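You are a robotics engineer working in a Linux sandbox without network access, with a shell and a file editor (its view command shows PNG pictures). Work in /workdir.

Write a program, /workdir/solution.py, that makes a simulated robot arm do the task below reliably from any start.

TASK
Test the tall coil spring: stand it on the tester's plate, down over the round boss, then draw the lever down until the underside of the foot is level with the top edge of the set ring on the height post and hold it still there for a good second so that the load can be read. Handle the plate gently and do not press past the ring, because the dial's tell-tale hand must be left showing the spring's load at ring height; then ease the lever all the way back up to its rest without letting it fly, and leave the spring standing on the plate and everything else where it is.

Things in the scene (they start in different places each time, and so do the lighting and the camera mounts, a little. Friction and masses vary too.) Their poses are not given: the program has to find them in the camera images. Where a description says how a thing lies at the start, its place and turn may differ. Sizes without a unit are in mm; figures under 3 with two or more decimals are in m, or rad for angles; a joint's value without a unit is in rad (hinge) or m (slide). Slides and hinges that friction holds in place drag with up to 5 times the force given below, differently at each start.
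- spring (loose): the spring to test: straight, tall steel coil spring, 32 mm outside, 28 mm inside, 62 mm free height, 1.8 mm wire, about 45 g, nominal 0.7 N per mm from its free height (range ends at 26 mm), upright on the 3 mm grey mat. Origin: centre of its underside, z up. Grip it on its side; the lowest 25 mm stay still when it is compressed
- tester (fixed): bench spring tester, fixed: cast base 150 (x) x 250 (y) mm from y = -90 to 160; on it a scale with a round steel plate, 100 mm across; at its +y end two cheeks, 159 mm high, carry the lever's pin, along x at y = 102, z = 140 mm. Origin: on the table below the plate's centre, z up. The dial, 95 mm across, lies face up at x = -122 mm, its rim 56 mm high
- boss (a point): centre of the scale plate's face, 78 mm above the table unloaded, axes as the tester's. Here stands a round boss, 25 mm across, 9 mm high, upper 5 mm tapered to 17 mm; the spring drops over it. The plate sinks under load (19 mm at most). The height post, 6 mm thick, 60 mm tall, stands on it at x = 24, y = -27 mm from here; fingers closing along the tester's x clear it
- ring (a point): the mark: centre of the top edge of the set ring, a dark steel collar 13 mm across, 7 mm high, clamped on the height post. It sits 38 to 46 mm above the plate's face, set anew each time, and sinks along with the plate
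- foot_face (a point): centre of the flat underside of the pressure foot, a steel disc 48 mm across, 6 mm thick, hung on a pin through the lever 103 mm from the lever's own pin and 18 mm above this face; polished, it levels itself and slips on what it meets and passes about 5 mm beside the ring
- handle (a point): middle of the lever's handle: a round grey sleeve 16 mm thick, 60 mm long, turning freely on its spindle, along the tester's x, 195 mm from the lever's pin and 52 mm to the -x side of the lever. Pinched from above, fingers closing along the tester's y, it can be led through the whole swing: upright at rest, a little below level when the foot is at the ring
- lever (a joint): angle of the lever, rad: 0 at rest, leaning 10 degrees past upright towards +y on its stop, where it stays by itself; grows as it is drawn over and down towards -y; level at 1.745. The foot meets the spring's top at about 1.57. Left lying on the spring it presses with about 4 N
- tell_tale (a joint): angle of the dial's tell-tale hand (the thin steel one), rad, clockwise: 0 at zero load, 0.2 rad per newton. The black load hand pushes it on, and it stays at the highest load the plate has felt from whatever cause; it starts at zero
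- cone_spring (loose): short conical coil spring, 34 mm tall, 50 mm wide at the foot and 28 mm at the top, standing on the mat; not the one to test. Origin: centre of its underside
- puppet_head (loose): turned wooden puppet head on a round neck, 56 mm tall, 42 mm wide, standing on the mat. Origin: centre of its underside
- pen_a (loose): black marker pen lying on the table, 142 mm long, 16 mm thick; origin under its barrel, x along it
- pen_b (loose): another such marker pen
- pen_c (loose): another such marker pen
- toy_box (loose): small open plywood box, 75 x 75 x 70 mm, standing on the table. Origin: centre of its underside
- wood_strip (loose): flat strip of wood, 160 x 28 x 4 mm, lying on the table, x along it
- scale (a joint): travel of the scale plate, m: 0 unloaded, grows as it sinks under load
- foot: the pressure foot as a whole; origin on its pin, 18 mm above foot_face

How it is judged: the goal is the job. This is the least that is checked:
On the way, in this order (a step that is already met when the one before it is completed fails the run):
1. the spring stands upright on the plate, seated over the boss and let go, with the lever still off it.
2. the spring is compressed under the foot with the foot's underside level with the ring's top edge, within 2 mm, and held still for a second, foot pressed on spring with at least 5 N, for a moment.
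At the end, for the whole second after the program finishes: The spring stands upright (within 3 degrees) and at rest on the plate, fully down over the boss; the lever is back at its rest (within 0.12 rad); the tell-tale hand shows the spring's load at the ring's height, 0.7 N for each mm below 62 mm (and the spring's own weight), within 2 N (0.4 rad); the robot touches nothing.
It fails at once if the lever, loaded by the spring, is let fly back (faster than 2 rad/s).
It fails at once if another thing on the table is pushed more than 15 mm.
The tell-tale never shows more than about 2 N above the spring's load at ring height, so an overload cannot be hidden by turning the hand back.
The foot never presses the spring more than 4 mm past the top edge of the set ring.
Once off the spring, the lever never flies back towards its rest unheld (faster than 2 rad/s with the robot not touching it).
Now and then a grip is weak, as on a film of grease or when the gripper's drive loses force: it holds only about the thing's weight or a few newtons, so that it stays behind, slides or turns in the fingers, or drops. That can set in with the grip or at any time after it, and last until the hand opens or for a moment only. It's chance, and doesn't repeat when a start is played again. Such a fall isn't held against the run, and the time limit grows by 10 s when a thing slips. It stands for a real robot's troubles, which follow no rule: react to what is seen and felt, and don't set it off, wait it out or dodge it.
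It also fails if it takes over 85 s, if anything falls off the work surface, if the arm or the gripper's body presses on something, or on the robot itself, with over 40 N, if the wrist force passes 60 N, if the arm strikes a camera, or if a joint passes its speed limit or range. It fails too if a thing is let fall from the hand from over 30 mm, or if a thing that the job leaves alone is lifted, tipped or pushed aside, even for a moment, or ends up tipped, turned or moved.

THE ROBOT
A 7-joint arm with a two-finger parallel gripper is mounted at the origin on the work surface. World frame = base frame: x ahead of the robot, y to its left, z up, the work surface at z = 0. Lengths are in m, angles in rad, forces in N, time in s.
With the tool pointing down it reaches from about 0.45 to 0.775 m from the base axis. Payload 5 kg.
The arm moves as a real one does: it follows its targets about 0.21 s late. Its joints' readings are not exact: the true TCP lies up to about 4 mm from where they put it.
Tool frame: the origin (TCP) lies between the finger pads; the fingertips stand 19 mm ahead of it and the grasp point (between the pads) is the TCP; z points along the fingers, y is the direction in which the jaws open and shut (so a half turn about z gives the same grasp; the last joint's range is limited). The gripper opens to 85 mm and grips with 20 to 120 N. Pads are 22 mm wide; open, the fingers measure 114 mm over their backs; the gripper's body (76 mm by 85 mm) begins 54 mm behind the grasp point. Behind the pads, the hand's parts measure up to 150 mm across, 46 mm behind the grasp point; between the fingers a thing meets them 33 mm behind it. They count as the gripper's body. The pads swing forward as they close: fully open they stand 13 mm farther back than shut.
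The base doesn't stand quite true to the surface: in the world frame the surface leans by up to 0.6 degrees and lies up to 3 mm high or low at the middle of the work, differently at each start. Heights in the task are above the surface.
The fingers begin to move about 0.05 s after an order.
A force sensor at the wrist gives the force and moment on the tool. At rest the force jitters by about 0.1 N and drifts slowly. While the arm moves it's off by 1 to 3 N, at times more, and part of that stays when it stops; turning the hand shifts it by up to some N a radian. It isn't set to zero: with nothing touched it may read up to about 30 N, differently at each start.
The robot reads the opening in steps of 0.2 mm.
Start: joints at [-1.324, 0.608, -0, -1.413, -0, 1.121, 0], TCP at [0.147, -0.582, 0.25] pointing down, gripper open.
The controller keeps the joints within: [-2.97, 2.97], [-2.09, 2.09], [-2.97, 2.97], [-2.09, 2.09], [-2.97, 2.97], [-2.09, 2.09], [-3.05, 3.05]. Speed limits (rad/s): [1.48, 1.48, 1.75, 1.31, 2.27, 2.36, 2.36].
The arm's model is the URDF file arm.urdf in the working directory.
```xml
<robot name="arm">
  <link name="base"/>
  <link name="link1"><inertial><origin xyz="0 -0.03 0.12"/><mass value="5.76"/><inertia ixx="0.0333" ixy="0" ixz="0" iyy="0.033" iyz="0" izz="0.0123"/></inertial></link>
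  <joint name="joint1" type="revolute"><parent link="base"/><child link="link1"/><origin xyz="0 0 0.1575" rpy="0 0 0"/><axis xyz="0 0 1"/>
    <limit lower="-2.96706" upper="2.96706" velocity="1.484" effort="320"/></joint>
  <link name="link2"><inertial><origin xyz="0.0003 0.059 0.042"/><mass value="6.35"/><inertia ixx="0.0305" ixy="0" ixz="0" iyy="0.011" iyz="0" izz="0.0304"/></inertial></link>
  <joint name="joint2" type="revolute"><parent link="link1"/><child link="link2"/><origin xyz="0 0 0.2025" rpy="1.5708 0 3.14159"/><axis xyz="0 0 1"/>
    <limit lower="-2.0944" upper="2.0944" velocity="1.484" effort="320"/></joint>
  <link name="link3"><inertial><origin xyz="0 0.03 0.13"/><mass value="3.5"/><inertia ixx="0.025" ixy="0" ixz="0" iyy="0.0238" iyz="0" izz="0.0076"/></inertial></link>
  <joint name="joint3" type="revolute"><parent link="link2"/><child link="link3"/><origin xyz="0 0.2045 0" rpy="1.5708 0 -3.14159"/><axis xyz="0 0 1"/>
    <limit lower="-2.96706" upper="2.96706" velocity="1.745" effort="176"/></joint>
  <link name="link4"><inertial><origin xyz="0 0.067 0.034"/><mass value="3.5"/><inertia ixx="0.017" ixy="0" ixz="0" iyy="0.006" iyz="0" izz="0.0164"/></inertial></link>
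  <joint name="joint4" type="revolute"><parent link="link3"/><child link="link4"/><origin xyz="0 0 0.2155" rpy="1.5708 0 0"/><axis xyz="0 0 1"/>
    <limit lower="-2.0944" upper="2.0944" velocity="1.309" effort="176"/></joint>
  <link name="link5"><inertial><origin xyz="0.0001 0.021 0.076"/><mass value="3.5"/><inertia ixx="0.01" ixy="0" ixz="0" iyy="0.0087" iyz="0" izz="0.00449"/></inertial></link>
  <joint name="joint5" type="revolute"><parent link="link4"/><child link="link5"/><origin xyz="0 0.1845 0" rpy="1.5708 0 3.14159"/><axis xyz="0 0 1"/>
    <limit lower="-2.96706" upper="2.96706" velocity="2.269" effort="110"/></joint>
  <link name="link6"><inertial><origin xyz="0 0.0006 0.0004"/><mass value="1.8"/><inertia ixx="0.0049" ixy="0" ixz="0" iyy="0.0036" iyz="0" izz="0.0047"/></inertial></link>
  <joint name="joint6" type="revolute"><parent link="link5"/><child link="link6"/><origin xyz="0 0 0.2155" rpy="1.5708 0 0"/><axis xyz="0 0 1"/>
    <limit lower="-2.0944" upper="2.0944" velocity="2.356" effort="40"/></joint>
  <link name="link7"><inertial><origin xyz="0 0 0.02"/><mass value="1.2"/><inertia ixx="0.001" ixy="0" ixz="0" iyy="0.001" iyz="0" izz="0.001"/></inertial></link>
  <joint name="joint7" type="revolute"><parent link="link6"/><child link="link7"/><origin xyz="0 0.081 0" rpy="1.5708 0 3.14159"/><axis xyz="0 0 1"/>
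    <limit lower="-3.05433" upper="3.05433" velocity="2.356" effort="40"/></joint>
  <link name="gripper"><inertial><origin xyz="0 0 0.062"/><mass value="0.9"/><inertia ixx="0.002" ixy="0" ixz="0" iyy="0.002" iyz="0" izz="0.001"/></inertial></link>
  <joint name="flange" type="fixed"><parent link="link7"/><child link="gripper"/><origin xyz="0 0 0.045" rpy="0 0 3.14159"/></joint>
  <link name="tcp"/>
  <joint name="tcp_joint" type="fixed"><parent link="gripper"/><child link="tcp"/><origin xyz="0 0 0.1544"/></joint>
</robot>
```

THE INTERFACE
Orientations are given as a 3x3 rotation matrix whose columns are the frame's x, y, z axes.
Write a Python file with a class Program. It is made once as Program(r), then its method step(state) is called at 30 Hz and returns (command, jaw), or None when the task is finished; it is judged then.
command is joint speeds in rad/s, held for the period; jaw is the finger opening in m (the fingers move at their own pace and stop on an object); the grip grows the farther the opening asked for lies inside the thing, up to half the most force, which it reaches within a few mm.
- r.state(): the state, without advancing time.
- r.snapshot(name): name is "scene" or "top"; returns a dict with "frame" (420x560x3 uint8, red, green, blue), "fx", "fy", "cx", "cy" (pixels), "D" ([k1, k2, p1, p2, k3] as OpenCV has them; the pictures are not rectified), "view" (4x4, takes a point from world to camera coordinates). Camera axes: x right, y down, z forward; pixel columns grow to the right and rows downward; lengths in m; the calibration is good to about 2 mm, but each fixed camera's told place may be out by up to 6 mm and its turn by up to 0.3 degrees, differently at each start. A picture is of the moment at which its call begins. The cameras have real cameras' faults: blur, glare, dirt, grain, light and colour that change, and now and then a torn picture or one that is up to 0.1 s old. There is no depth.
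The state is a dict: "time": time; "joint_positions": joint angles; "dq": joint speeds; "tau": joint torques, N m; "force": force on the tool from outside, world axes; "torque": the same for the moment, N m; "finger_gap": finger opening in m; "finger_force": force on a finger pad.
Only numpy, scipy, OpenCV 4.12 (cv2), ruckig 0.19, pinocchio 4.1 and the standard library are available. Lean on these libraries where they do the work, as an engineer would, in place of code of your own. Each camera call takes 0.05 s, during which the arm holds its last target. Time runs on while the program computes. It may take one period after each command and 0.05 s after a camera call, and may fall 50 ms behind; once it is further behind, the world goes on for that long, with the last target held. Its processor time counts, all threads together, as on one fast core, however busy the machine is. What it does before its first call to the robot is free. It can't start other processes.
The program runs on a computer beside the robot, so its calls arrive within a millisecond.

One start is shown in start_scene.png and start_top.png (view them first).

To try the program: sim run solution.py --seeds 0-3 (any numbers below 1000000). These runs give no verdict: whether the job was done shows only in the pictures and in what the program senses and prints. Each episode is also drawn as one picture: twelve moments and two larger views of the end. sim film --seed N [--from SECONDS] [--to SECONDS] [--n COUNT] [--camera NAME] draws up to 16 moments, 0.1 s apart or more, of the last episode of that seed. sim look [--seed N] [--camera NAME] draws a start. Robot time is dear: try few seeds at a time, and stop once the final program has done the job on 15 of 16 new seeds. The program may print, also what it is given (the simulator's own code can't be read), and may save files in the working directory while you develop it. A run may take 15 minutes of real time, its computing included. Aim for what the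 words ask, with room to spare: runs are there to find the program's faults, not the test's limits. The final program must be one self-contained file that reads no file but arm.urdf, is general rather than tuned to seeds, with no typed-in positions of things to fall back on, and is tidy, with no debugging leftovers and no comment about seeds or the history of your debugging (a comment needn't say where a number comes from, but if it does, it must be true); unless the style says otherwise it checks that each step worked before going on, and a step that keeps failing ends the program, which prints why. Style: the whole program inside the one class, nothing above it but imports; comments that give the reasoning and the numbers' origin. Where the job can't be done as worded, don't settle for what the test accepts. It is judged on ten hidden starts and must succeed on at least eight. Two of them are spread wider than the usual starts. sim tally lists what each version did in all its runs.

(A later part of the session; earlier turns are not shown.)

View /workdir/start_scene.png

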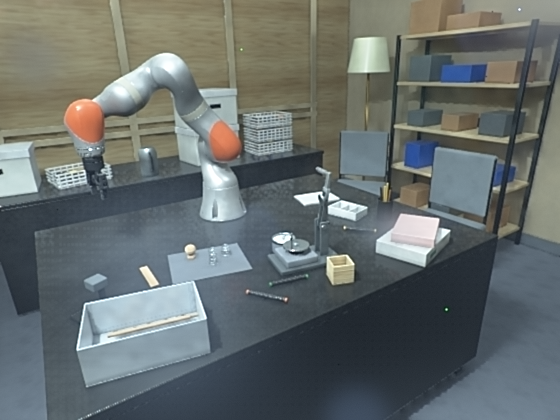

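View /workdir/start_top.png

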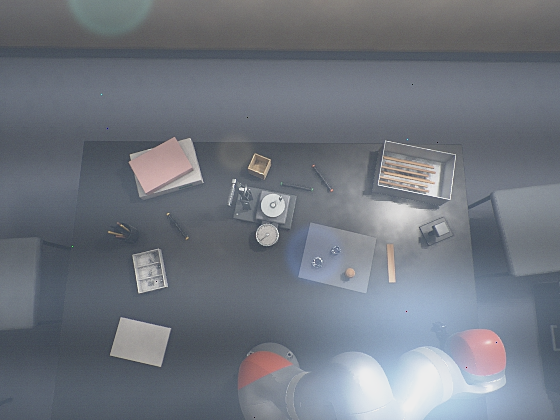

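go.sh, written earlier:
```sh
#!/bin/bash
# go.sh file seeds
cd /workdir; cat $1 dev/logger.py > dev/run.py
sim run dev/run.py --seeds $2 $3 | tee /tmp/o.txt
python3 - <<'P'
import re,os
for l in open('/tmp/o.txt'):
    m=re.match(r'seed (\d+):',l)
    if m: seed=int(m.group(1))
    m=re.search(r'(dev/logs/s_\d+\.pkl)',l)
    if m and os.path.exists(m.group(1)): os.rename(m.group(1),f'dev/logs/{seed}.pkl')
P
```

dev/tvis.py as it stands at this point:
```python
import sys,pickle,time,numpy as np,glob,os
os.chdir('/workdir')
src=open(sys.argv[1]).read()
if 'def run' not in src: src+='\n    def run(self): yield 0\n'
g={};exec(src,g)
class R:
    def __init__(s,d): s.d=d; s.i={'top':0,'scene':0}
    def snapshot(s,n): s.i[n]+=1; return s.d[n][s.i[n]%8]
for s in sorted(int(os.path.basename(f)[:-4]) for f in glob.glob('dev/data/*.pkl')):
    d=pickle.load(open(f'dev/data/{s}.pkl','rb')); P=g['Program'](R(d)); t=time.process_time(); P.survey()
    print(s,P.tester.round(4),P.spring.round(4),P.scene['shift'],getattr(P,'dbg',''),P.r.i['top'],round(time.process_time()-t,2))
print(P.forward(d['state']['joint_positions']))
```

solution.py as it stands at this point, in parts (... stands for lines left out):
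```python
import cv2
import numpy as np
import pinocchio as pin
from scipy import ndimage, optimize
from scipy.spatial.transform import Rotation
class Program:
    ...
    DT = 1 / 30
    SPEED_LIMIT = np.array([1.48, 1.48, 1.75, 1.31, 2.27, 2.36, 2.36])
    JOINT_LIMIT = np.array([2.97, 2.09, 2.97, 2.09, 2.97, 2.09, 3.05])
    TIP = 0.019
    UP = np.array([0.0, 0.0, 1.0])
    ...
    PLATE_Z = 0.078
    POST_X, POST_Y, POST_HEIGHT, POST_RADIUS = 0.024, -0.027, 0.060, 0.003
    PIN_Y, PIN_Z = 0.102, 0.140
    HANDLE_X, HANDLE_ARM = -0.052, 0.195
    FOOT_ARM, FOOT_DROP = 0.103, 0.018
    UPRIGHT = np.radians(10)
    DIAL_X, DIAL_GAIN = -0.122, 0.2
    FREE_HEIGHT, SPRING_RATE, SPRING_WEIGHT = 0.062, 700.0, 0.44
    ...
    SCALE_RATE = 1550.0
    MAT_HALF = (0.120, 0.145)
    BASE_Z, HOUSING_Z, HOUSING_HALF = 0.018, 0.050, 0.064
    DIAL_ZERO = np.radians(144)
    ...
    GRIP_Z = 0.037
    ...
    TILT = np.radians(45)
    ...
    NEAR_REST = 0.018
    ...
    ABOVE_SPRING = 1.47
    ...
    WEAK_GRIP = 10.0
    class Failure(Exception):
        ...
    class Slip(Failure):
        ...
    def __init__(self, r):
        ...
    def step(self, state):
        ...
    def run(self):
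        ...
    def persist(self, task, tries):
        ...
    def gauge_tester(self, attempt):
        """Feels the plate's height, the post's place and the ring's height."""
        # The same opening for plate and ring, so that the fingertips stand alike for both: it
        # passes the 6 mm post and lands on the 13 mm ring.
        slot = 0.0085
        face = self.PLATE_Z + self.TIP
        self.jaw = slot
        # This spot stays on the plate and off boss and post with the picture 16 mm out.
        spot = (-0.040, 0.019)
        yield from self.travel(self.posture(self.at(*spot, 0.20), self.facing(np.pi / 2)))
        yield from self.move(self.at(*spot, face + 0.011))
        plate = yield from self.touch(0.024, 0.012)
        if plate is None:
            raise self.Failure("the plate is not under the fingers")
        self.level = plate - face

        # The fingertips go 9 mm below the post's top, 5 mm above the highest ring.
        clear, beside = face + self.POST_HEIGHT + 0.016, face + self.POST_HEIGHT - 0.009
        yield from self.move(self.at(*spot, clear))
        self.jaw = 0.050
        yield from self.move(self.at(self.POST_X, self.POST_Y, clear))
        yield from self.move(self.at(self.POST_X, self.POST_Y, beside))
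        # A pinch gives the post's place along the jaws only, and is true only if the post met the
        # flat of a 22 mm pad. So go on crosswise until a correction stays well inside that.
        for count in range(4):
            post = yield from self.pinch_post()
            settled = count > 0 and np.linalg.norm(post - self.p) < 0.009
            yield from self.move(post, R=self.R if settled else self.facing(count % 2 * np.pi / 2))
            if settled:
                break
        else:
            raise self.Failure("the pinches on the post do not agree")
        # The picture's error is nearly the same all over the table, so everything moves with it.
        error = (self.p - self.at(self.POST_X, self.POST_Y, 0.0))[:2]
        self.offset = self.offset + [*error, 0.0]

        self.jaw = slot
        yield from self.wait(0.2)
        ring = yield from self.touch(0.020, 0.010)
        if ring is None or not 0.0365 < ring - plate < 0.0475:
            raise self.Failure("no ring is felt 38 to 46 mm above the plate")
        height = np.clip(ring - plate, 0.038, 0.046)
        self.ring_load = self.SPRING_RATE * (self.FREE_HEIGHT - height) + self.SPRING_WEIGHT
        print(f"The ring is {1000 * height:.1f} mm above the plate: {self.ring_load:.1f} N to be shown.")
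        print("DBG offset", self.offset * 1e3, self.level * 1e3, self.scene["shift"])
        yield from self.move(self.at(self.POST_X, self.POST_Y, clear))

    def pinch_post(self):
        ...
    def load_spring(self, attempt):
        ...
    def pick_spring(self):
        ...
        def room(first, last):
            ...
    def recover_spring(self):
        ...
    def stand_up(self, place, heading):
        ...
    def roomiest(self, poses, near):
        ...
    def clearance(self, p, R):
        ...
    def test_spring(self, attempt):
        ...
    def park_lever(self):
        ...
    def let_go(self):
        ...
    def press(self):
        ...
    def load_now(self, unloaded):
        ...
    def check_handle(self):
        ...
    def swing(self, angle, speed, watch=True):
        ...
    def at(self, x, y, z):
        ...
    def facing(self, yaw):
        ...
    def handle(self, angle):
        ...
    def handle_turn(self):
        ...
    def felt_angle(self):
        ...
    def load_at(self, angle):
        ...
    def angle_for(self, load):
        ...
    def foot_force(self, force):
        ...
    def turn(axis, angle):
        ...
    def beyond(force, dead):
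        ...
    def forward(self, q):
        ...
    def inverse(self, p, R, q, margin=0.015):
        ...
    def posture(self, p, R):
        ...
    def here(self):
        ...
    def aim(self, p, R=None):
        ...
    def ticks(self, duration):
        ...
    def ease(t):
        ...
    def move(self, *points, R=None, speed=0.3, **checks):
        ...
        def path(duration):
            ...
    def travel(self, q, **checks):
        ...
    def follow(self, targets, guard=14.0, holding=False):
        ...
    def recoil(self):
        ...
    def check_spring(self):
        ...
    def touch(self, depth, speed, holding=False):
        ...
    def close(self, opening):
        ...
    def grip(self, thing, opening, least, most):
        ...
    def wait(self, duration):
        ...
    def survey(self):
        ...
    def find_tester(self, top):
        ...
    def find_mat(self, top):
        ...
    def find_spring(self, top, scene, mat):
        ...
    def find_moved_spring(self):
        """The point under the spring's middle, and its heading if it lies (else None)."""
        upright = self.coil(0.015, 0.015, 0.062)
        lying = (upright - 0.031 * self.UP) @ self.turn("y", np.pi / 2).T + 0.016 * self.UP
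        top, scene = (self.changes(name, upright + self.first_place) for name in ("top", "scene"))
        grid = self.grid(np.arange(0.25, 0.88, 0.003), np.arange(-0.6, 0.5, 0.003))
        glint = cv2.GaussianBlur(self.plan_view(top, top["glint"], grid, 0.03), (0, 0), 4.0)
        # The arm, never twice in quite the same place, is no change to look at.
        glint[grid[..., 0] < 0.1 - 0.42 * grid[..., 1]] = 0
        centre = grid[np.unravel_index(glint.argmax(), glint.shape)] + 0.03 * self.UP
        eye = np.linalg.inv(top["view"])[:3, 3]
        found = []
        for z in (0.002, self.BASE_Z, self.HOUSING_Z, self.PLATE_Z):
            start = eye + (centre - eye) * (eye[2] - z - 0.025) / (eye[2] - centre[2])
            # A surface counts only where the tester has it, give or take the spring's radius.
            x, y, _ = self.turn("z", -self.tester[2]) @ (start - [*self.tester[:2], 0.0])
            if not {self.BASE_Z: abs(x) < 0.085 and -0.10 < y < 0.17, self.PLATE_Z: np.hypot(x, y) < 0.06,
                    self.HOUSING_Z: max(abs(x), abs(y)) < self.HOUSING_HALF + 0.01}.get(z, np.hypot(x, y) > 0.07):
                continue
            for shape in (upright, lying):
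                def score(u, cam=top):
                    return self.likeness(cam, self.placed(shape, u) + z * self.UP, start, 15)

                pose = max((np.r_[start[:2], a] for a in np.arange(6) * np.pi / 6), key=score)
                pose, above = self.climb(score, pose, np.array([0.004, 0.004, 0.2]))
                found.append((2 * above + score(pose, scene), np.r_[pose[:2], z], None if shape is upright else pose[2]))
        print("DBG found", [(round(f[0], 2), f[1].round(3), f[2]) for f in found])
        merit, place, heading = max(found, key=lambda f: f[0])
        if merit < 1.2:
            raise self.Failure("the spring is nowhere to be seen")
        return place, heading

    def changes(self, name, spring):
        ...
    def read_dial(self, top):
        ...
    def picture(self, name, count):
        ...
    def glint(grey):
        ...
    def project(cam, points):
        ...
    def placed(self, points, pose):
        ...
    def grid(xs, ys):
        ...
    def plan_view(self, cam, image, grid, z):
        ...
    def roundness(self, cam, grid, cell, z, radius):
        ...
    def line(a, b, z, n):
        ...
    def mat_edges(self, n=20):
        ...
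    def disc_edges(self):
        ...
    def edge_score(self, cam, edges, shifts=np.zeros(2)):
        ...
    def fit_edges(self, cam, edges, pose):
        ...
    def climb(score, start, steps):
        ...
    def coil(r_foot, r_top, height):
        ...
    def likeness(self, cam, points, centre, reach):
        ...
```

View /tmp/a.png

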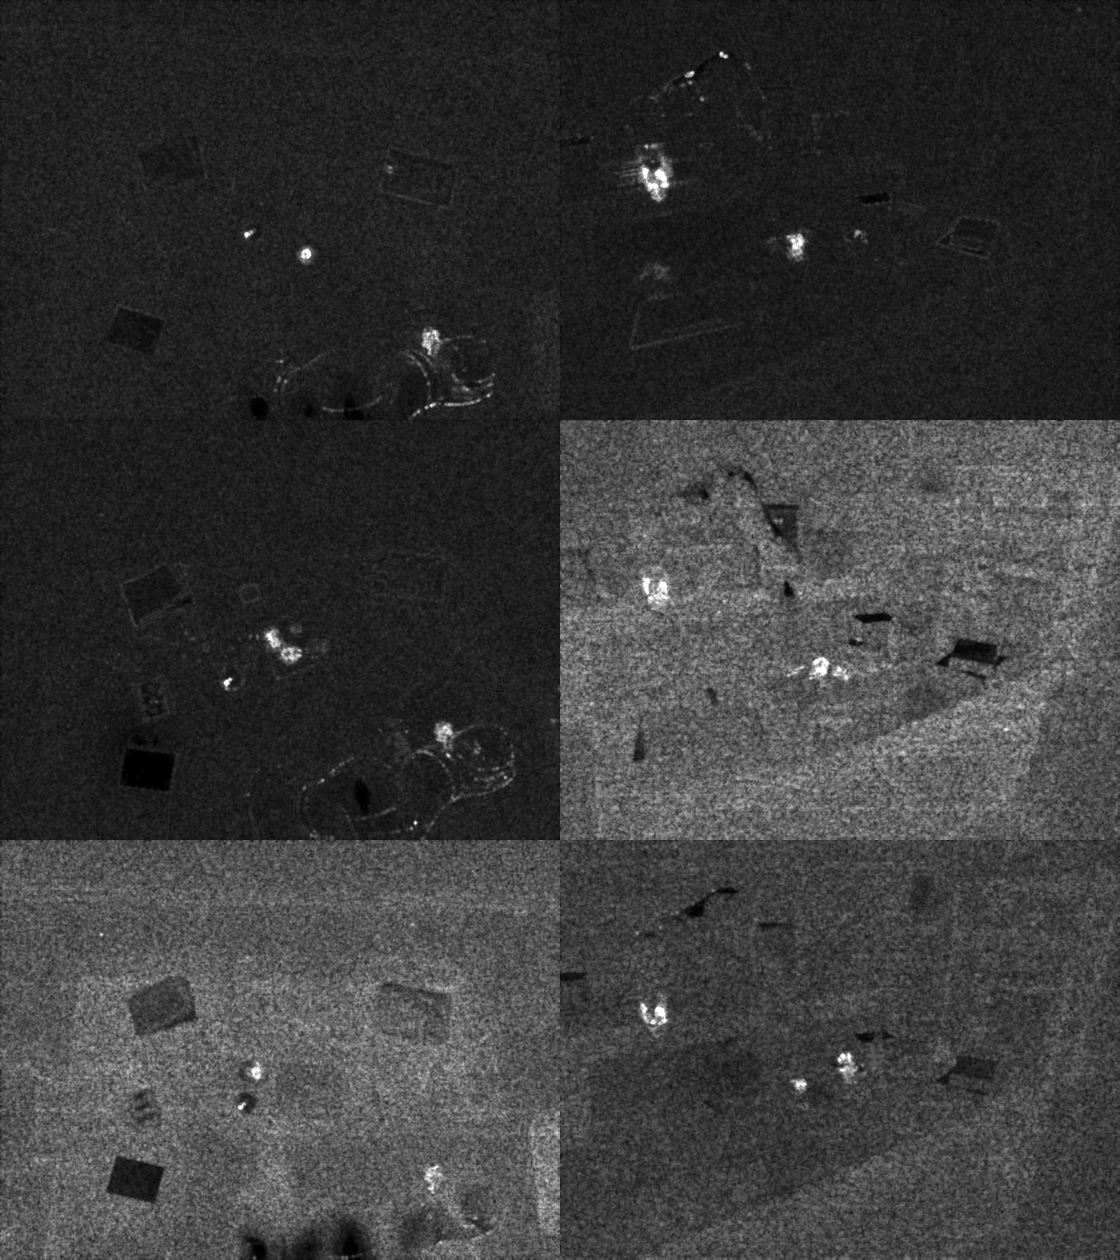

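```bash
cd /workdir; python3 - <<'E'
s=open('solution.py').read()
a='''        # The arm, never twice in quite the same place, is no change to look at.
        glint[grid[..., 0] < 0.1 - 0.42 * grid[..., 1]] = 0
'''
b='''        # The dial's hand has moved too, and the falling spring may have jogged a neighbour.
        for xy in (*self.others, self.placed(np.array([self.DIAL_X, 0.0, 0.0]), self.tester)[:2]):
            glint[np.linalg.norm(grid[..., :2] - xy, axis=2) < 0.033] = 0
'''
assert a in s; s=s.replace(a,b).replace('self.level * 1e3, self.scene["shift"])','self.level * 1e3)')
open('solution.py','w').write(s)
E
sed -i "s/P.scene\['shift'\],//" dev/tvis.py
cat > dev/reach.py <<'E'
import numpy as np,os,io,contextlib,time
os.chdir('/workdir'); g={};exec(open('solution.py').read(),g)
rng=np.random.default_rng(0); bad=0; T=[]
for k in range(150):
    P=g['Program'](None); P.q=P.home=np.array([-1.324,.608,0,-1.413,0,1.121,0]); P.p,P.R=P.forward(P.q)
    P.tester=np.array([rng.uniform(.48,.71),rng.uniform(-.06,.26),np.radians(rng.uniform(-28,28))]); P.offset=np.zeros(3)
    while 1:
        P.spring=np.array([rng.uniform(.3,.72),rng.uniform(-.5,-.1),.003])
        if .43<np.hypot(*P.spring[:2])<.775 and P.tester[1]-P.spring[1]>.18: break
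    P.others=[P.spring[:2]+d*np.array([np.cos(a),np.sin(a)]) for d,a in zip(rng.uniform(.065,.14,2),rng.uniform(0,7,2))]
    P.state=dict(force=np.zeros(3),finger_gap=.032,finger_force=50,joint_positions=P.q,time=0)
    def none(*a,**k):
        return P.p[2]-.01
        yield
    def press():
        yield from P.swing(1.47,.35); yield from P.swing(1.92,.11)
    def grip(t,o,*a):
        P.state['finger_gap']=.032 if t=='spring' else .015
        yield P.q
    P.touch=none;P.press=press;P.grip=grip
    def job():
        yield from P.travel(P.posture(P.at(-.04,.019,.2),P.facing(np.pi/2)))
        yield from P.move(P.at(.024,-.027,.148)); yield from P.move(P.p,R=P.facing(0)); yield from P.move(P.at(.024,-.027,.173))
        yield from P.load_spring(0); yield from P.test_spring(0)
    n=0;mx=0;o=io.StringIO()
    try:
        with contextlib.redirect_stdout(o):
            for q in job():
                mx=max(mx,(abs(q-P.q)*30/P.SPEED_LIMIT).max()); P.q=q.copy(); P.state['joint_positions']=q; n+=1
        T.append(n/30)
        if mx>.85: print('fast',round(mx,2),P.tester.round(2))
    except P.Failure as e: bad+=1; print(P.tester.round(2),round(np.hypot(*P.tester[:2]),2),P.spring.round(2),n/30,e,[l for l in o.getvalue().split('\n') if 'lean' in l])
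print(bad,min(T),max(T))
E
export OMP_NUM_THREADS=1 OPENBLAS_NUM_THREADS=1; python3 dev/reach.py;  python3 dev/tvis.py solution.py | grep vote | cut -c9- | tr '\n' '|'
```

```bash
cd /workdir; for p in "5 1.4" "6 1.8"; do set -- $p; (cat solution.py; echo "DELAY=$2"; cat dev/inj.py) > dev/e3.py; dev/go.sh dev/e3.py $1 | grep -v "DBG dial\|dev/logs"; done
```

```text
[ 0.63  0.03 -0.45] 0.63 [ 0.68 -0.26  0.  ] 13.433333333333334 the spring is not fully down over the boss []
[ 0.48  0.21 -0.46] 0.53 [ 0.61 -0.43  0.  ] 16.833333333333332 the spring is not fully down over the boss []
[ 0.49 -0.02  0.17] 0.49 [ 0.57 -0.25  0.  ] 12.633333333333333 the spring is not fully down over the boss []
[ 0.63  0.16 -0.11] 0.65 [ 0.52 -0.38  0.  ] 14.666666666666666 the spring is not fully down over the boss []
[0.61 0.04 0.09] 0.61 [ 0.44 -0.34  0.  ] 13.566666666666666 the spring is not fully down over the boss []
[ 0.67  0.19 -0.25] 0.7 [ 0.44 -0.44  0.  ] 15.566666666666666 the spring is not fully down over the boss []
[ 0.57  0.   -0.4 ] 0.57 [ 0.54 -0.38  0.  ] 13.266666666666667 the spring is not fully down over the boss []
[0.5  0.14 0.42] 0.52 [ 0.48 -0.12  0.  ] 13.233333333333333 the spring is not fully down over the boss []
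[0.7  0.09 0.25] 0.7 [ 0.51 -0.29  0.  ] 8.733333333333333 the point [ 0.509 -0.288  0.04 ] is out of reach []
[ 0.69 -0.02  0.22] 0.69 [ 0.5  -0.41  0.  ] 13.433333333333334 the spring is not fully down over the boss []
[ 0.58  0.24 -0.45] 0.63 [ 0.61 -0.25  0.  ] 14.6 the spring is not fully down over the boss []
[ 0.6   0.24 -0.42] 0.64 [ 0.44 -0.33  0.  ] 15.166666666666666 the spring is not fully down over the boss []
[ 0.68  0.01 -0.37] 0.68 [ 0.42 -0.27  0.  ] 13.666666666666666 the spring is not fully down over the boss []
[0.57 0.2  0.12] 0.61 [ 0.53 -0.26  0.  ] 14.266666666666667 the spring is not fully down over the boss []
[ 0.49  0.2  -0.08] 0.53 [ 0.45 -0.47  0.  ] 15.833333333333334 the spring is not fully down over the boss []
[ 0.51  0.22 -0.43] 0.55 [ 0.46 -0.33  0.  ] 15.166666666666666 the spring is not fully down over the boss []
[0.54 0.22 0.37] 0.58 [ 0.51 -0.36  0.  ] 15.1 the spring is not fully down over the boss []
[0.67 0.15 0.45] 0.68 [ 0.69 -0.2   0.  ] 13.5 the spring is not fully down over the boss []
[ 0.64 -0.01 -0.1 ] 0.64 [ 0.68 -0.28  0.  ] 12.866666666666667 the spring is not fully down over the boss []
[0.5  0.25 0.07] 0.56 [ 0.71 -0.26  0.  ] 16.233333333333334 the spring is not fully down over the boss []
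[0.61 0.13 0.45] 0.63 [ 0.33 -0.3   0.  ] 14.566666666666666 the spring is not fully down over the boss []
[ 0.65 -0.03 -0.1 ] 0.65 [ 0.67 -0.31  0.  ] 12.766666666666667 the spring is not fully down over the boss []
[ 0.5  -0.04  0.36] 0.5 [ 0.57 -0.3   0.  ] 8.1 the point [ 0.566 -0.301  0.04 ] is out of reach []
[0.59 0.1  0.28] 0.59 [ 0.34 -0.27  0.  ] 13.966666666666667 the spring is not fully down over the boss []
[0.52 0.25 0.29] 0.58 [ 0.5  -0.17  0.  ] 14.166666666666666 the spring is not fully down over the boss []
[ 0.67  0.06 -0.17] 0.67 [ 0.72 -0.19  0.  ] 12.933333333333334 the spring is not fully down over the boss []
[0.64 0.19 0.29] 0.67 [ 0.44 -0.18  0.  ] 14.6 the spring is not fully down over the boss []
[ 0.51  0.07 -0.49] 0.51 [ 0.61 -0.16  0.  ] 13.4 the spring is not fully down over the boss []
[0.67 0.08 0.47] 0.68 [ 0.71 -0.3   0.  ] 13.366666666666667 the spring is not fully down over the boss []
[0.64 0.03 0.26] 0.64 [ 0.54 -0.46  0.  ] 14.033333333333333 the spring is not fully down over the boss []
[ 0.58  0.13 -0.37] 0.59 [ 0.69 -0.23  0.  ] 14.3 the spring is not fully down over the boss []
[0.64 0.12 0.32] 0.66 [ 0.52 -0.17  0.  ] 13.3 the spring is not fully down over the boss []
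[0.65 0.08 0.09] 0.66 [ 0.42 -0.42  0.  ] 14.5 the spring is not fully down over the boss []
[ 0.5   0.16 -0.17] 0.53 [ 0.37 -0.23  0.  ] 14.4 the spring is not fully down over the boss []
[ 0.6  -0.05 -0.33] 0.6 [ 0.53 -0.41  0.  ] 13.0 the spring is not fully down over the boss []
[ 0.63  0.14 -0.42] 0.64 [ 0.4  -0.27  0.  ] 14.1 the spring is not fully down over the boss []
[ 0.62  0.16 -0.36] 0.64 [ 0.43 -0.21  0.  ] 13.866666666666667 the spring is not fully down over the boss []
[ 0.61  0.09 -0.24] 0.62 [ 0.33 -0.49  0.  ] 15.2 the spring is not fully down over the boss []
[ 0.58  0.07 -0.26] 0.59 [ 0.61 -0.24  0.  ] 13.166666666666666 the spring is not fully down over the boss []
[ 0.58 -0.05 -0.3 ] 0.58 [ 0.46 -0.31  0.  ] 12.766666666666667 the spring is not fully down over the boss []
[0.64 0.23 0.32] 0.68 [ 0.34 -0.33  0.  ] 15.7 the spring is not fully down over the boss []
[0.48 0.04 0.48] 0.48 [ 0.41 -0.17  0.  ] 12.733333333333333 the spring is not fully down over the boss []
[0.71 0.12 0.47] 0.72 [ 0.65 -0.19  0.  ] 13.3 the spring is not fully down over the boss []
[ 0.53  0.19 -0.32] 0.56 [ 0.54 -0.29  0.  ] 14.4 the spring is not fully down over the boss []
[0.58 0.14 0.19] 0.59 [ 0.55 -0.21  0.  ] 13.466666666666667 the spring is not fully down over the boss []
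[ 0.64  0.16 -0.3 ] 0.66 [ 0.71 -0.23  0.  ] 13.933333333333334 the spring is not fully down over the boss []
[ 0.54 -0.01  0.21] 0.54 [ 0.65 -0.23  0.  ] 13.066666666666666 the spring is not fully down over the boss []
[ 0.57 -0.01  0.37] 0.57 [ 0.38 -0.25  0.  ] 12.933333333333334 the spring is not fully down over the boss []
[ 0.6   0.2  -0.28] 0.63 [ 0.33 -0.28  0.  ] 15.1 the spring is not fully down over the boss []
[ 0.57  0.03 -0.22] 0.57 [ 0.45 -0.27  0.  ] 13.633333333333333 the spring is not fully down over the boss []
[0.61 0.06 0.12] 0.61 [ 0.55 -0.36  0.  ] 13.666666666666666 the spring is not fully down over the boss []
[0.57 0.12 0.47] 0.58 [ 0.48 -0.16  0.  ] 13.266666666666667 the spring is not fully down over the boss []
[ 0.48  0.09 -0.31] 0.49 [ 0.71 -0.14  0.  ] 15.6 the spring is not fully down over the boss []
[0.63 0.02 0.42] 0.63 [ 0.48 -0.19  0.  ] 12.833333333333334 the spring is not fully down over the boss []
[ 0.51 -0.06 -0.06] 0.52 [ 0.62 -0.25  0.  ] 13.0 the spring is not fully down over the boss []
[ 0.66  0.21 -0.24] 0.69 [ 0.36 -0.42  0.  ] 15.766666666666667 the spring is not fully down over the boss []
[0.68 0.04 0.01] 0.68 [ 0.55 -0.21  0.  ] 13.133333333333333 the spring is not fully down over the boss []
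[ 0.69  0.08 -0.09] 0.69 [ 0.43 -0.41  0.  ] 9.166666666666666 the point [ 0.429 -0.407  0.04 ] is out of reach []
[0.63 0.12 0.13] 0.65 [ 0.36 -0.45  0.  ] 15.166666666666666 the spring is not fully down over the boss []
[ 0.49  0.06 -0.03] 0.49 [ 0.39 -0.36  0.  ] 13.9 the spring is not fully down over the boss []
[0.57 0.14 0.16] 0.58 [ 0.58 -0.47  0.  ] 15.133333333333333 the spring is not fully down over the boss []
[ 0.51 -0.03 -0.17] 0.51 [ 0.69 -0.31  0.  ] 15.633333333333333 the spring is not fully down over the boss []
[0.64 0.04 0.38] 0.64 [ 0.41 -0.5   0.  ] 14.633333333333333 the spring is not fully down over the boss []
[ 0.61 -0.02  0.17] 0.62 [ 0.3  -0.43  0.  ] 14.033333333333333 the spring is not fully down over the boss []
[0.62 0.06 0.2 ] 0.63 [ 0.4  -0.44  0.  ] 14.466666666666667 the spring is not fully down over the boss []
[ 0.63  0.18 -0.33] 0.66 [ 0.59 -0.36  0.  ] 14.666666666666666 the spring is not fully down over the boss []
[ 0.49 -0.   -0.25] 0.49 [ 0.61 -0.29  0.  ] 13.933333333333334 the spring is not fully down over the boss []
[ 0.54  0.2  -0.05] 0.57 [ 0.67 -0.26  0.  ] 14.7 the spring is not fully down over the boss []
[0.59 0.09 0.32] 0.6 [ 0.3  -0.38  0.  ] 14.733333333333333 the spring is not fully down over the boss []
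[ 0.59 -0.02 -0.13] 0.59 [ 0.46 -0.4   0.  ] 13.266666666666667 the spring is not fully down over the boss []
[ 0.7  -0.05 -0.42] 0.7 [ 0.39 -0.27  0.  ] 14.133333333333333 the spring is not fully down over the boss []
[ 0.59 -0.01 -0.4 ] 0.59 [ 0.67 -0.3   0.  ] 13.933333333333334 the spring is not fully down over the boss []
[0.63 0.03 0.25] 0.63 [ 0.48 -0.17  0.  ] 12.9 the spring is not fully down over the boss []
[ 0.53  0.24 -0.29] 0.58 [ 0.54 -0.26  0.  ] 14.666666666666666 the spring is not fully down over the boss []
[0.7  0.17 0.4 ] 0.72 [ 0.7  -0.18  0.  ] 13.466666666666667 the spring is not fully down over the boss []
[ 0.57 -0.    0.26] 0.57 [ 0.52 -0.34  0.  ] 13.033333333333333 the spring is not fully down over the boss []
[0.7  0.07 0.48] 0.71 [ 0.47 -0.43  0.  ] 14.533333333333333 the spring is not fully down over the boss []
[ 0.53 -0.05  0.48] 0.53 [ 0.66 -0.4   0.  ] 9.133333333333333 the point [ 0.656 -0.397  0.04 ] is out of reach []
[ 0.51  0.18 -0.03] 0.54 [ 0.44 -0.21  0.  ] 13.966666666666667 the spring is not fully down over the boss []
[0.69 0.03 0.31] 0.69 [ 0.63 -0.42  0.  ] 13.733333333333333 the spring is not fully down over the boss []
[0.62 0.01 0.11] 0.62 [ 0.31 -0.46  0.  ] 14.366666666666667 the spring is not fully down over the boss []
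[ 0.54  0.03 -0.12] 0.54 [ 0.48 -0.38  0.  ] 13.466666666666667 the spring is not fully down over the boss []
[ 0.64  0.06 -0.28] 0.65 [ 0.47 -0.32  0.  ] 13.6 the spring is not fully down over the boss []
[ 0.64  0.18 -0.42] 0.66 [ 0.46 -0.37  0.  ] 14.966666666666667 the spring is not fully down over the boss []
[ 0.71 -0.05 -0.13] 0.71 [ 0.44 -0.34  0.  ] 13.533333333333333 the spring is not fully down over the boss []
[0.58 0.02 0.32] 0.58 [ 0.57 -0.42  0.  ] 13.533333333333333 the spring is not fully down over the boss []
[ 0.67  0.23 -0.27] 0.71 [ 0.31 -0.43  0.  ] 10.1 the point [ 0.314 -0.428  0.04 ] is out of reach []
[0.66 0.09 0.05] 0.66 [ 0.42 -0.32  0.  ] 14.033333333333333 the spring is not fully down over the boss []
[ 0.59  0.21 -0.48] 0.63 [ 0.58 -0.19  0.  ] 13.933333333333334 the spring is not fully down over the boss []
[ 0.55  0.14 -0.24] 0.57 [ 0.39 -0.25  0.  ] 14.1 the spring is not fully down over the boss []
[ 0.61  0.17 -0.05] 0.63 [ 0.64 -0.17  0.  ] 13.533333333333333 the spring is not fully down over the boss []
[0.57 0.23 0.35] 0.62 [ 0.52 -0.35  0.  ] 15.066666666666666 the spring is not fully down over the boss []
[0.61 0.11 0.02] 0.62 [ 0.67 -0.35  0.  ] 14.466666666666667 the spring is not fully down over the boss []
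[0.55 0.11 0.35] 0.56 [ 0.38 -0.31  0.  ] 14.133333333333333 the spring is not fully down over the boss []
[0.69 0.05 0.26] 0.69 [ 0.62 -0.28  0.  ] 8.5 the point [ 0.621 -0.279  0.04 ] is out of reach []
[ 0.63  0.23 -0.2 ] 0.67 [ 0.48 -0.27  0.  ] 14.7 the spring is not fully down over the boss []
[ 0.56 -0.06 -0.02] 0.56 [ 0.56 -0.46  0.  ] 13.533333333333333 the spring is not fully down over the boss []
[0.67 0.03 0.2 ] 0.67 [ 0.53 -0.32  0.  ] 8.633333333333333 the point [ 0.529 -0.324  0.04 ] is out of reach []
[0.64 0.17 0.18] 0.66 [ 0.45 -0.27  0.  ] 14.266666666666667 the spring is not fully down over the boss []
[ 0.51  0.16 -0.1 ] 0.53 [ 0.51 -0.23  0.  ] 13.8 the spring is not fully down over the boss []
[0.65 0.11 0.31] 0.66 [ 0.54 -0.45  0.  ] 9.233333333333333 the point [ 0.537 -0.451  0.04 ] is out of reach []
[ 0.7   0.14 -0.27] 0.71 [ 0.53 -0.19  0.  ] 13.7 the spring is not fully down over the boss []
[0.64 0.06 0.4 ] 0.64 [ 0.65 -0.16  0.  ] 8.3 the point [ 0.648 -0.158  0.04 ] is out of reach []
[0.5  0.16 0.29] 0.52 [ 0.57 -0.36  0.  ] 14.6 the spring is not fully down over the boss []
[ 0.5   0.06 -0.33] 0.5 [ 0.46 -0.49  0.  ] 14.733333333333333 the spring is not fully down over the boss []
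[ 0.68  0.03 -0.23] 0.68 [ 0.32 -0.39  0.  ] 12.3 the spring is not fully down over the boss []
[ 0.5   0.23 -0.34] 0.55 [ 0.58 -0.21  0.  ] 14.433333333333334 the spring is not fully down over the boss []
[ 0.57 -0.02 -0.38] 0.57 [ 0.52 -0.27  0.  ] 12.7 the spring is not fully down over the boss []
[ 0.57  0.02 -0.19] 0.57 [ 0.54 -0.18  0.  ] 12.566666666666666 the spring is not fully down over the boss []
[0.56 0.16 0.09] 0.58 [ 0.58 -0.32  0.  ] 14.233333333333333 the spring is not fully down over the boss []
[ 0.54  0.2  -0.07] 0.57 [ 0.66 -0.39  0.  ] 16.266666666666666 the spring is not fully down over the boss []
[ 0.53  0.22 -0.15] 0.58 [ 0.69 -0.13  0.  ] 14.3 the spring is not fully down over the boss []
[0.51 0.21 0.31] 0.55 [ 0.52 -0.2   0.  ] 14.066666666666666 the spring is not fully down over the boss []
[0.51 0.06 0.35] 0.52 [ 0.5  -0.37  0.  ] 13.566666666666666 the spring is not fully down over the boss []
[ 0.55  0.18 -0.21] 0.58 [ 0.35 -0.4   0.  ] 15.633333333333333 the spring is not fully down over the boss []
[ 0.61 -0.03 -0.35] 0.61 [ 0.64 -0.4   0.  ] 14.033333333333333 the spring is not fully down over the boss []
[0.67 0.07 0.36] 0.67 [ 0.61 -0.42  0.  ] 14.033333333333333 the spring is not fully down over the boss []
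[0.67 0.09 0.05] 0.68 [ 0.46 -0.2   0.  ] 13.833333333333334 the spring is not fully down over the boss []
[ 0.51  0.2  -0.15] 0.55 [ 0.59 -0.1   0.  ] 13.666666666666666 the spring is not fully down over the boss []
[0.5  0.22 0.45] 0.55 [ 0.31 -0.45  0.  ] 16.766666666666666 the spring is not fully down over the boss []
[ 0.62  0.11 -0.48] 0.63 [ 0.63 -0.35  0.  ] 14.0 the spring is not fully down over the boss []
[ 0.48 -0.01  0.04] 0.48 [ 0.56 -0.47  0.  ] 15.033333333333333 the spring is not fully down over the boss []
[ 0.69  0.16 -0.29] 0.71 [ 0.65 -0.32  0.  ] 14.233333333333333 the spring is not fully down over the boss []
[ 0.55  0.23 -0.34] 0.6 [ 0.41 -0.24  0.  ] 14.8 the spring is not fully down over the boss []
[ 0.67 -0.06  0.38] 0.68 [ 0.44 -0.25  0.  ] 14.033333333333333 the spring is not fully down over the boss []
[ 0.64  0.2  -0.25] 0.67 [ 0.5  -0.45  0.  ] 15.533333333333333 the spring is not fully down over the boss []
[0.6  0.15 0.28] 0.62 [ 0.42 -0.48  0.  ] 15.366666666666667 the spring is not fully down over the boss []
[ 0.62 -0.05 -0.  ] 0.62 [ 0.44 -0.36  0.  ] 13.0 the spring is not fully down over the boss []
[0.63 0.03 0.2 ] 0.63 [ 0.59 -0.32  0.  ] 13.133333333333333 the spring is not fully down over the boss []
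[0.5  0.05 0.06] 0.5 [ 0.71 -0.19  0.  ] 15.3 the spring is not fully down over the boss []
[0.61 0.08 0.15] 0.62 [ 0.52 -0.33  0.  ] 13.6 the spring is not fully down over the boss []
[ 0.49  0.01 -0.36] 0.49 [ 0.63 -0.44  0.  ] 16.7 the spring is not fully down over the boss []
[0.67 0.25 0.22] 0.72 [ 0.41 -0.3   0.  ] 15.633333333333333 the spring is not fully down over the boss []
[ 0.63  0.06 -0.3 ] 0.63 [ 0.59 -0.5   0.  ] 15.133333333333333 the spring is not fully down over the boss []
[0.5  0.13 0.25] 0.52 [ 0.53 -0.23  0.  ] 13.566666666666666 the spring is not fully down over the boss []
[ 0.61 -0.03  0.49] 0.61 [ 0.57 -0.32  0.  ] 12.833333333333334 the spring is not fully down over the boss []
[ 0.5  -0.01  0.07] 0.5 [ 0.66 -0.2   0.  ] 13.866666666666667 the spring is not fully down over the boss []
[ 0.5   0.09 -0.19] 0.51 [ 0.46 -0.15  0.  ] 12.966666666666667 the spring is not fully down over the boss []
[ 0.59  0.06 -0.26] 0.59 [ 0.34 -0.48  0.  ] 14.733333333333333 the spring is not fully down over the boss []
[ 0.57  0.02 -0.48] 0.57 [ 0.4  -0.48  0.  ] 14.166666666666666 the spring is not fully down over the boss []
[ 0.7   0.07 -0.12] 0.7 [ 0.52 -0.41  0.  ] 14.133333333333333 the spring is not fully down over the boss []
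[ 0.51  0.2  -0.16] 0.55 [ 0.53 -0.48  0.  ] 15.933333333333334 the spring is not fully down over the boss []
[ 0.6  -0.02 -0.04] 0.6 [ 0.63 -0.22  0.  ] 12.7 the spring is not fully down over the boss []
[0.51 0.25 0.36] 0.57 [ 0.67 -0.31  0.  ] 15.433333333333334 the spring is not fully down over the boss []
[ 0.49  0.2  -0.16] 0.53 [ 0.58 -0.14  0.  ] 13.8 the spring is not fully down over the boss []
[0.59 0.17 0.42] 0.61 [ 0.66 -0.11  0.  ] 13.333333333333334 the spring is not fully down over the boss []
[0.69 0.13 0.4 ] 0.7 [ 0.47 -0.19  0.  ] 14.733333333333333 the spring is not fully down over the boss []
[ 0.69  0.22 -0.22] 0.72 [ 0.47 -0.3   0.  ] 14.866666666666667 the spring is not fully down over the boss []
[0.51 0.22 0.01] 0.56 [ 0.7  -0.14  0.  ] 14.733333333333333 the spring is not fully down over the boss []
[ 0.7   0.15 -0.13] 0.71 [ 0.55 -0.44  0.  ] 14.966666666666667 the spring is not fully down over the boss []
 0.67 3.1| 1.33 3.49| 1.1 3.23| 1.07 3.49| 0.94 3.46| 0.83 3.32| 1.05 3.4| 1.51 3.45| -0.99 3.47| 1.17 3.34| 1.2 3.41| -1.08 3.56| 1.12 3.58| -0.85 3.4| 0.92 3.57| 1.12 3.42| 0.85 3.44| 0.93 3.35| 1.01 3.35| 1.01 3.58| 1.0 3.52| -0.97 3.53| 0.86 3.63| -0.73 3.45|
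Traceback (most recent call last):
  File "/workdir/dev/reach.py", line 33, in <module>
    print(bad,min(T),max(T))
              ~~~^^^
ValueError: min() iterable argument is empty
```

```text
seed 5: ran (33.85 s, 0.15 s of it while the program computed)
  peaks (forces smoothed over 0.04 s; joint_speed as a share of its limit): {'wrist_N': 6.38, 'joint_speed': 0.79}
  printed:
    DBG vote 0.79 3.31
    The ring is 45.2 mm above the plate: 12.2 N to be shown.
    DBG offset [-1.17378677 -2.42702963  0.        ] 2.8443191121411555
    DBG grip 0.031816 58.95674409926869 [ 0. 90.]
    load_spring, try 1, at 21 s: the spring slipped out of the fingers
    DBG found [(np.float64(1.97), array([ 0.61 , -0.013,  0.002]), None), (np.float64(2.59), array([ 0.609, -0.014,  0.002]), np.float64(0.2080288581477584))]
    The spring lies at [ 0.609 -0.014  0.002].
    load_spring, try 2, at 25 s: the fallen spring cannot be reached
    DBG found [(np.float64(1.97), array([ 0.61 , -0.013,  0.002]), None), (np.float64(2.6), array([ 0.609, -0.014,  0.002]), np.float64(0.20381971708764335))]
    The spring lies at [ 0.609 -0.014  0.002].
    load_spring, try 3, at 28 s: the fallen spring cannot be reached
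    DBG found [(np.float64(1.94), array([ 0.61 , -0.013,  0.002]), None), (np.float64(2.55), array([ 0.609, -0.014,  0.002]), np.float64(0.20392619850742424))]
    The spring lies at [ 0.609 -0.014  0.002].
    load_spring, try 4, at 31 s: the fallen spring cannot be reached
    Giving up: load_spring failed 4 times
    DBG final dial 1.5707963267948966 12.194103655686453
seed 5 drawn, picture: /workdir/pics/film_40_5.png
1 run
seed 6: ran (65.13 s, 0.16 s of it while the program computed)
  peaks (forces smoothed over 0.04 s; joint_speed as a share of its limit): {'wrist_N': 16.56, 'joint_speed': 0.79}
  printed:
    DBG vote 0.95 3.41
    The ring is 44.5 mm above the plate: 12.7 N to be shown.
    DBG offset [1.1235132  0.13242075 0.        ] 5.238194379225957
    DBG grip 0.032472 58.91691422089934 [ 0. 90.]
    The spring slipped out above the boss; feeling whether it fell into place.
    load_spring, try 1, at 23 s: the spring is not standing on the boss
    DBG found [(np.float64(2.15), array([0.555, 0.041, 0.018]), None), (np.float64(1.66), array([0.565, 0.04 , 0.018]), np.float64(-0.1857494859124602)), (np.float64(1.99), array([0.55 , 0.039, 0.05 ]), None), (np.float64(1.81), array([0.56 , 0.038, 0.05 ]), np.float64(-0.18638146036251194)), (np.float64(2.34), array([0.546, 0.038, 0.078]), None), (np.float64(1.86), array([0.555, 0.036, 0.078]), np.float64(-0.18781657905735605))]
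    The spring stands at [0.546 0.038 0.078].
    DBG grip 0.032472 59.331452529877424 [0. 0.]
    DBG seat 6.337437454388112 [1.97611041e-03 5.32642890e-03 5.60100011e+00]
    DBG top -1.6973008133666645
    DBG lean 0.0
    DBG loads [10.02  9.55] 9.948376736367678 12.67 [-3.26519777  1.44082385 -1.26595609]
    DBG loads [12.68 13.14] 12.566370614359172 12.67 [-3.29774479  1.45064938 -1.27404492]
    Held at the ring with 12.6 N on the plate.
    Done: the spring is tested and the lever is back at its rest.
    DBG final dial 12.566370614359172 12.666742115191822
seed 6 drawn, picture: /workdir/pics/film_41_6.png
1 run
```

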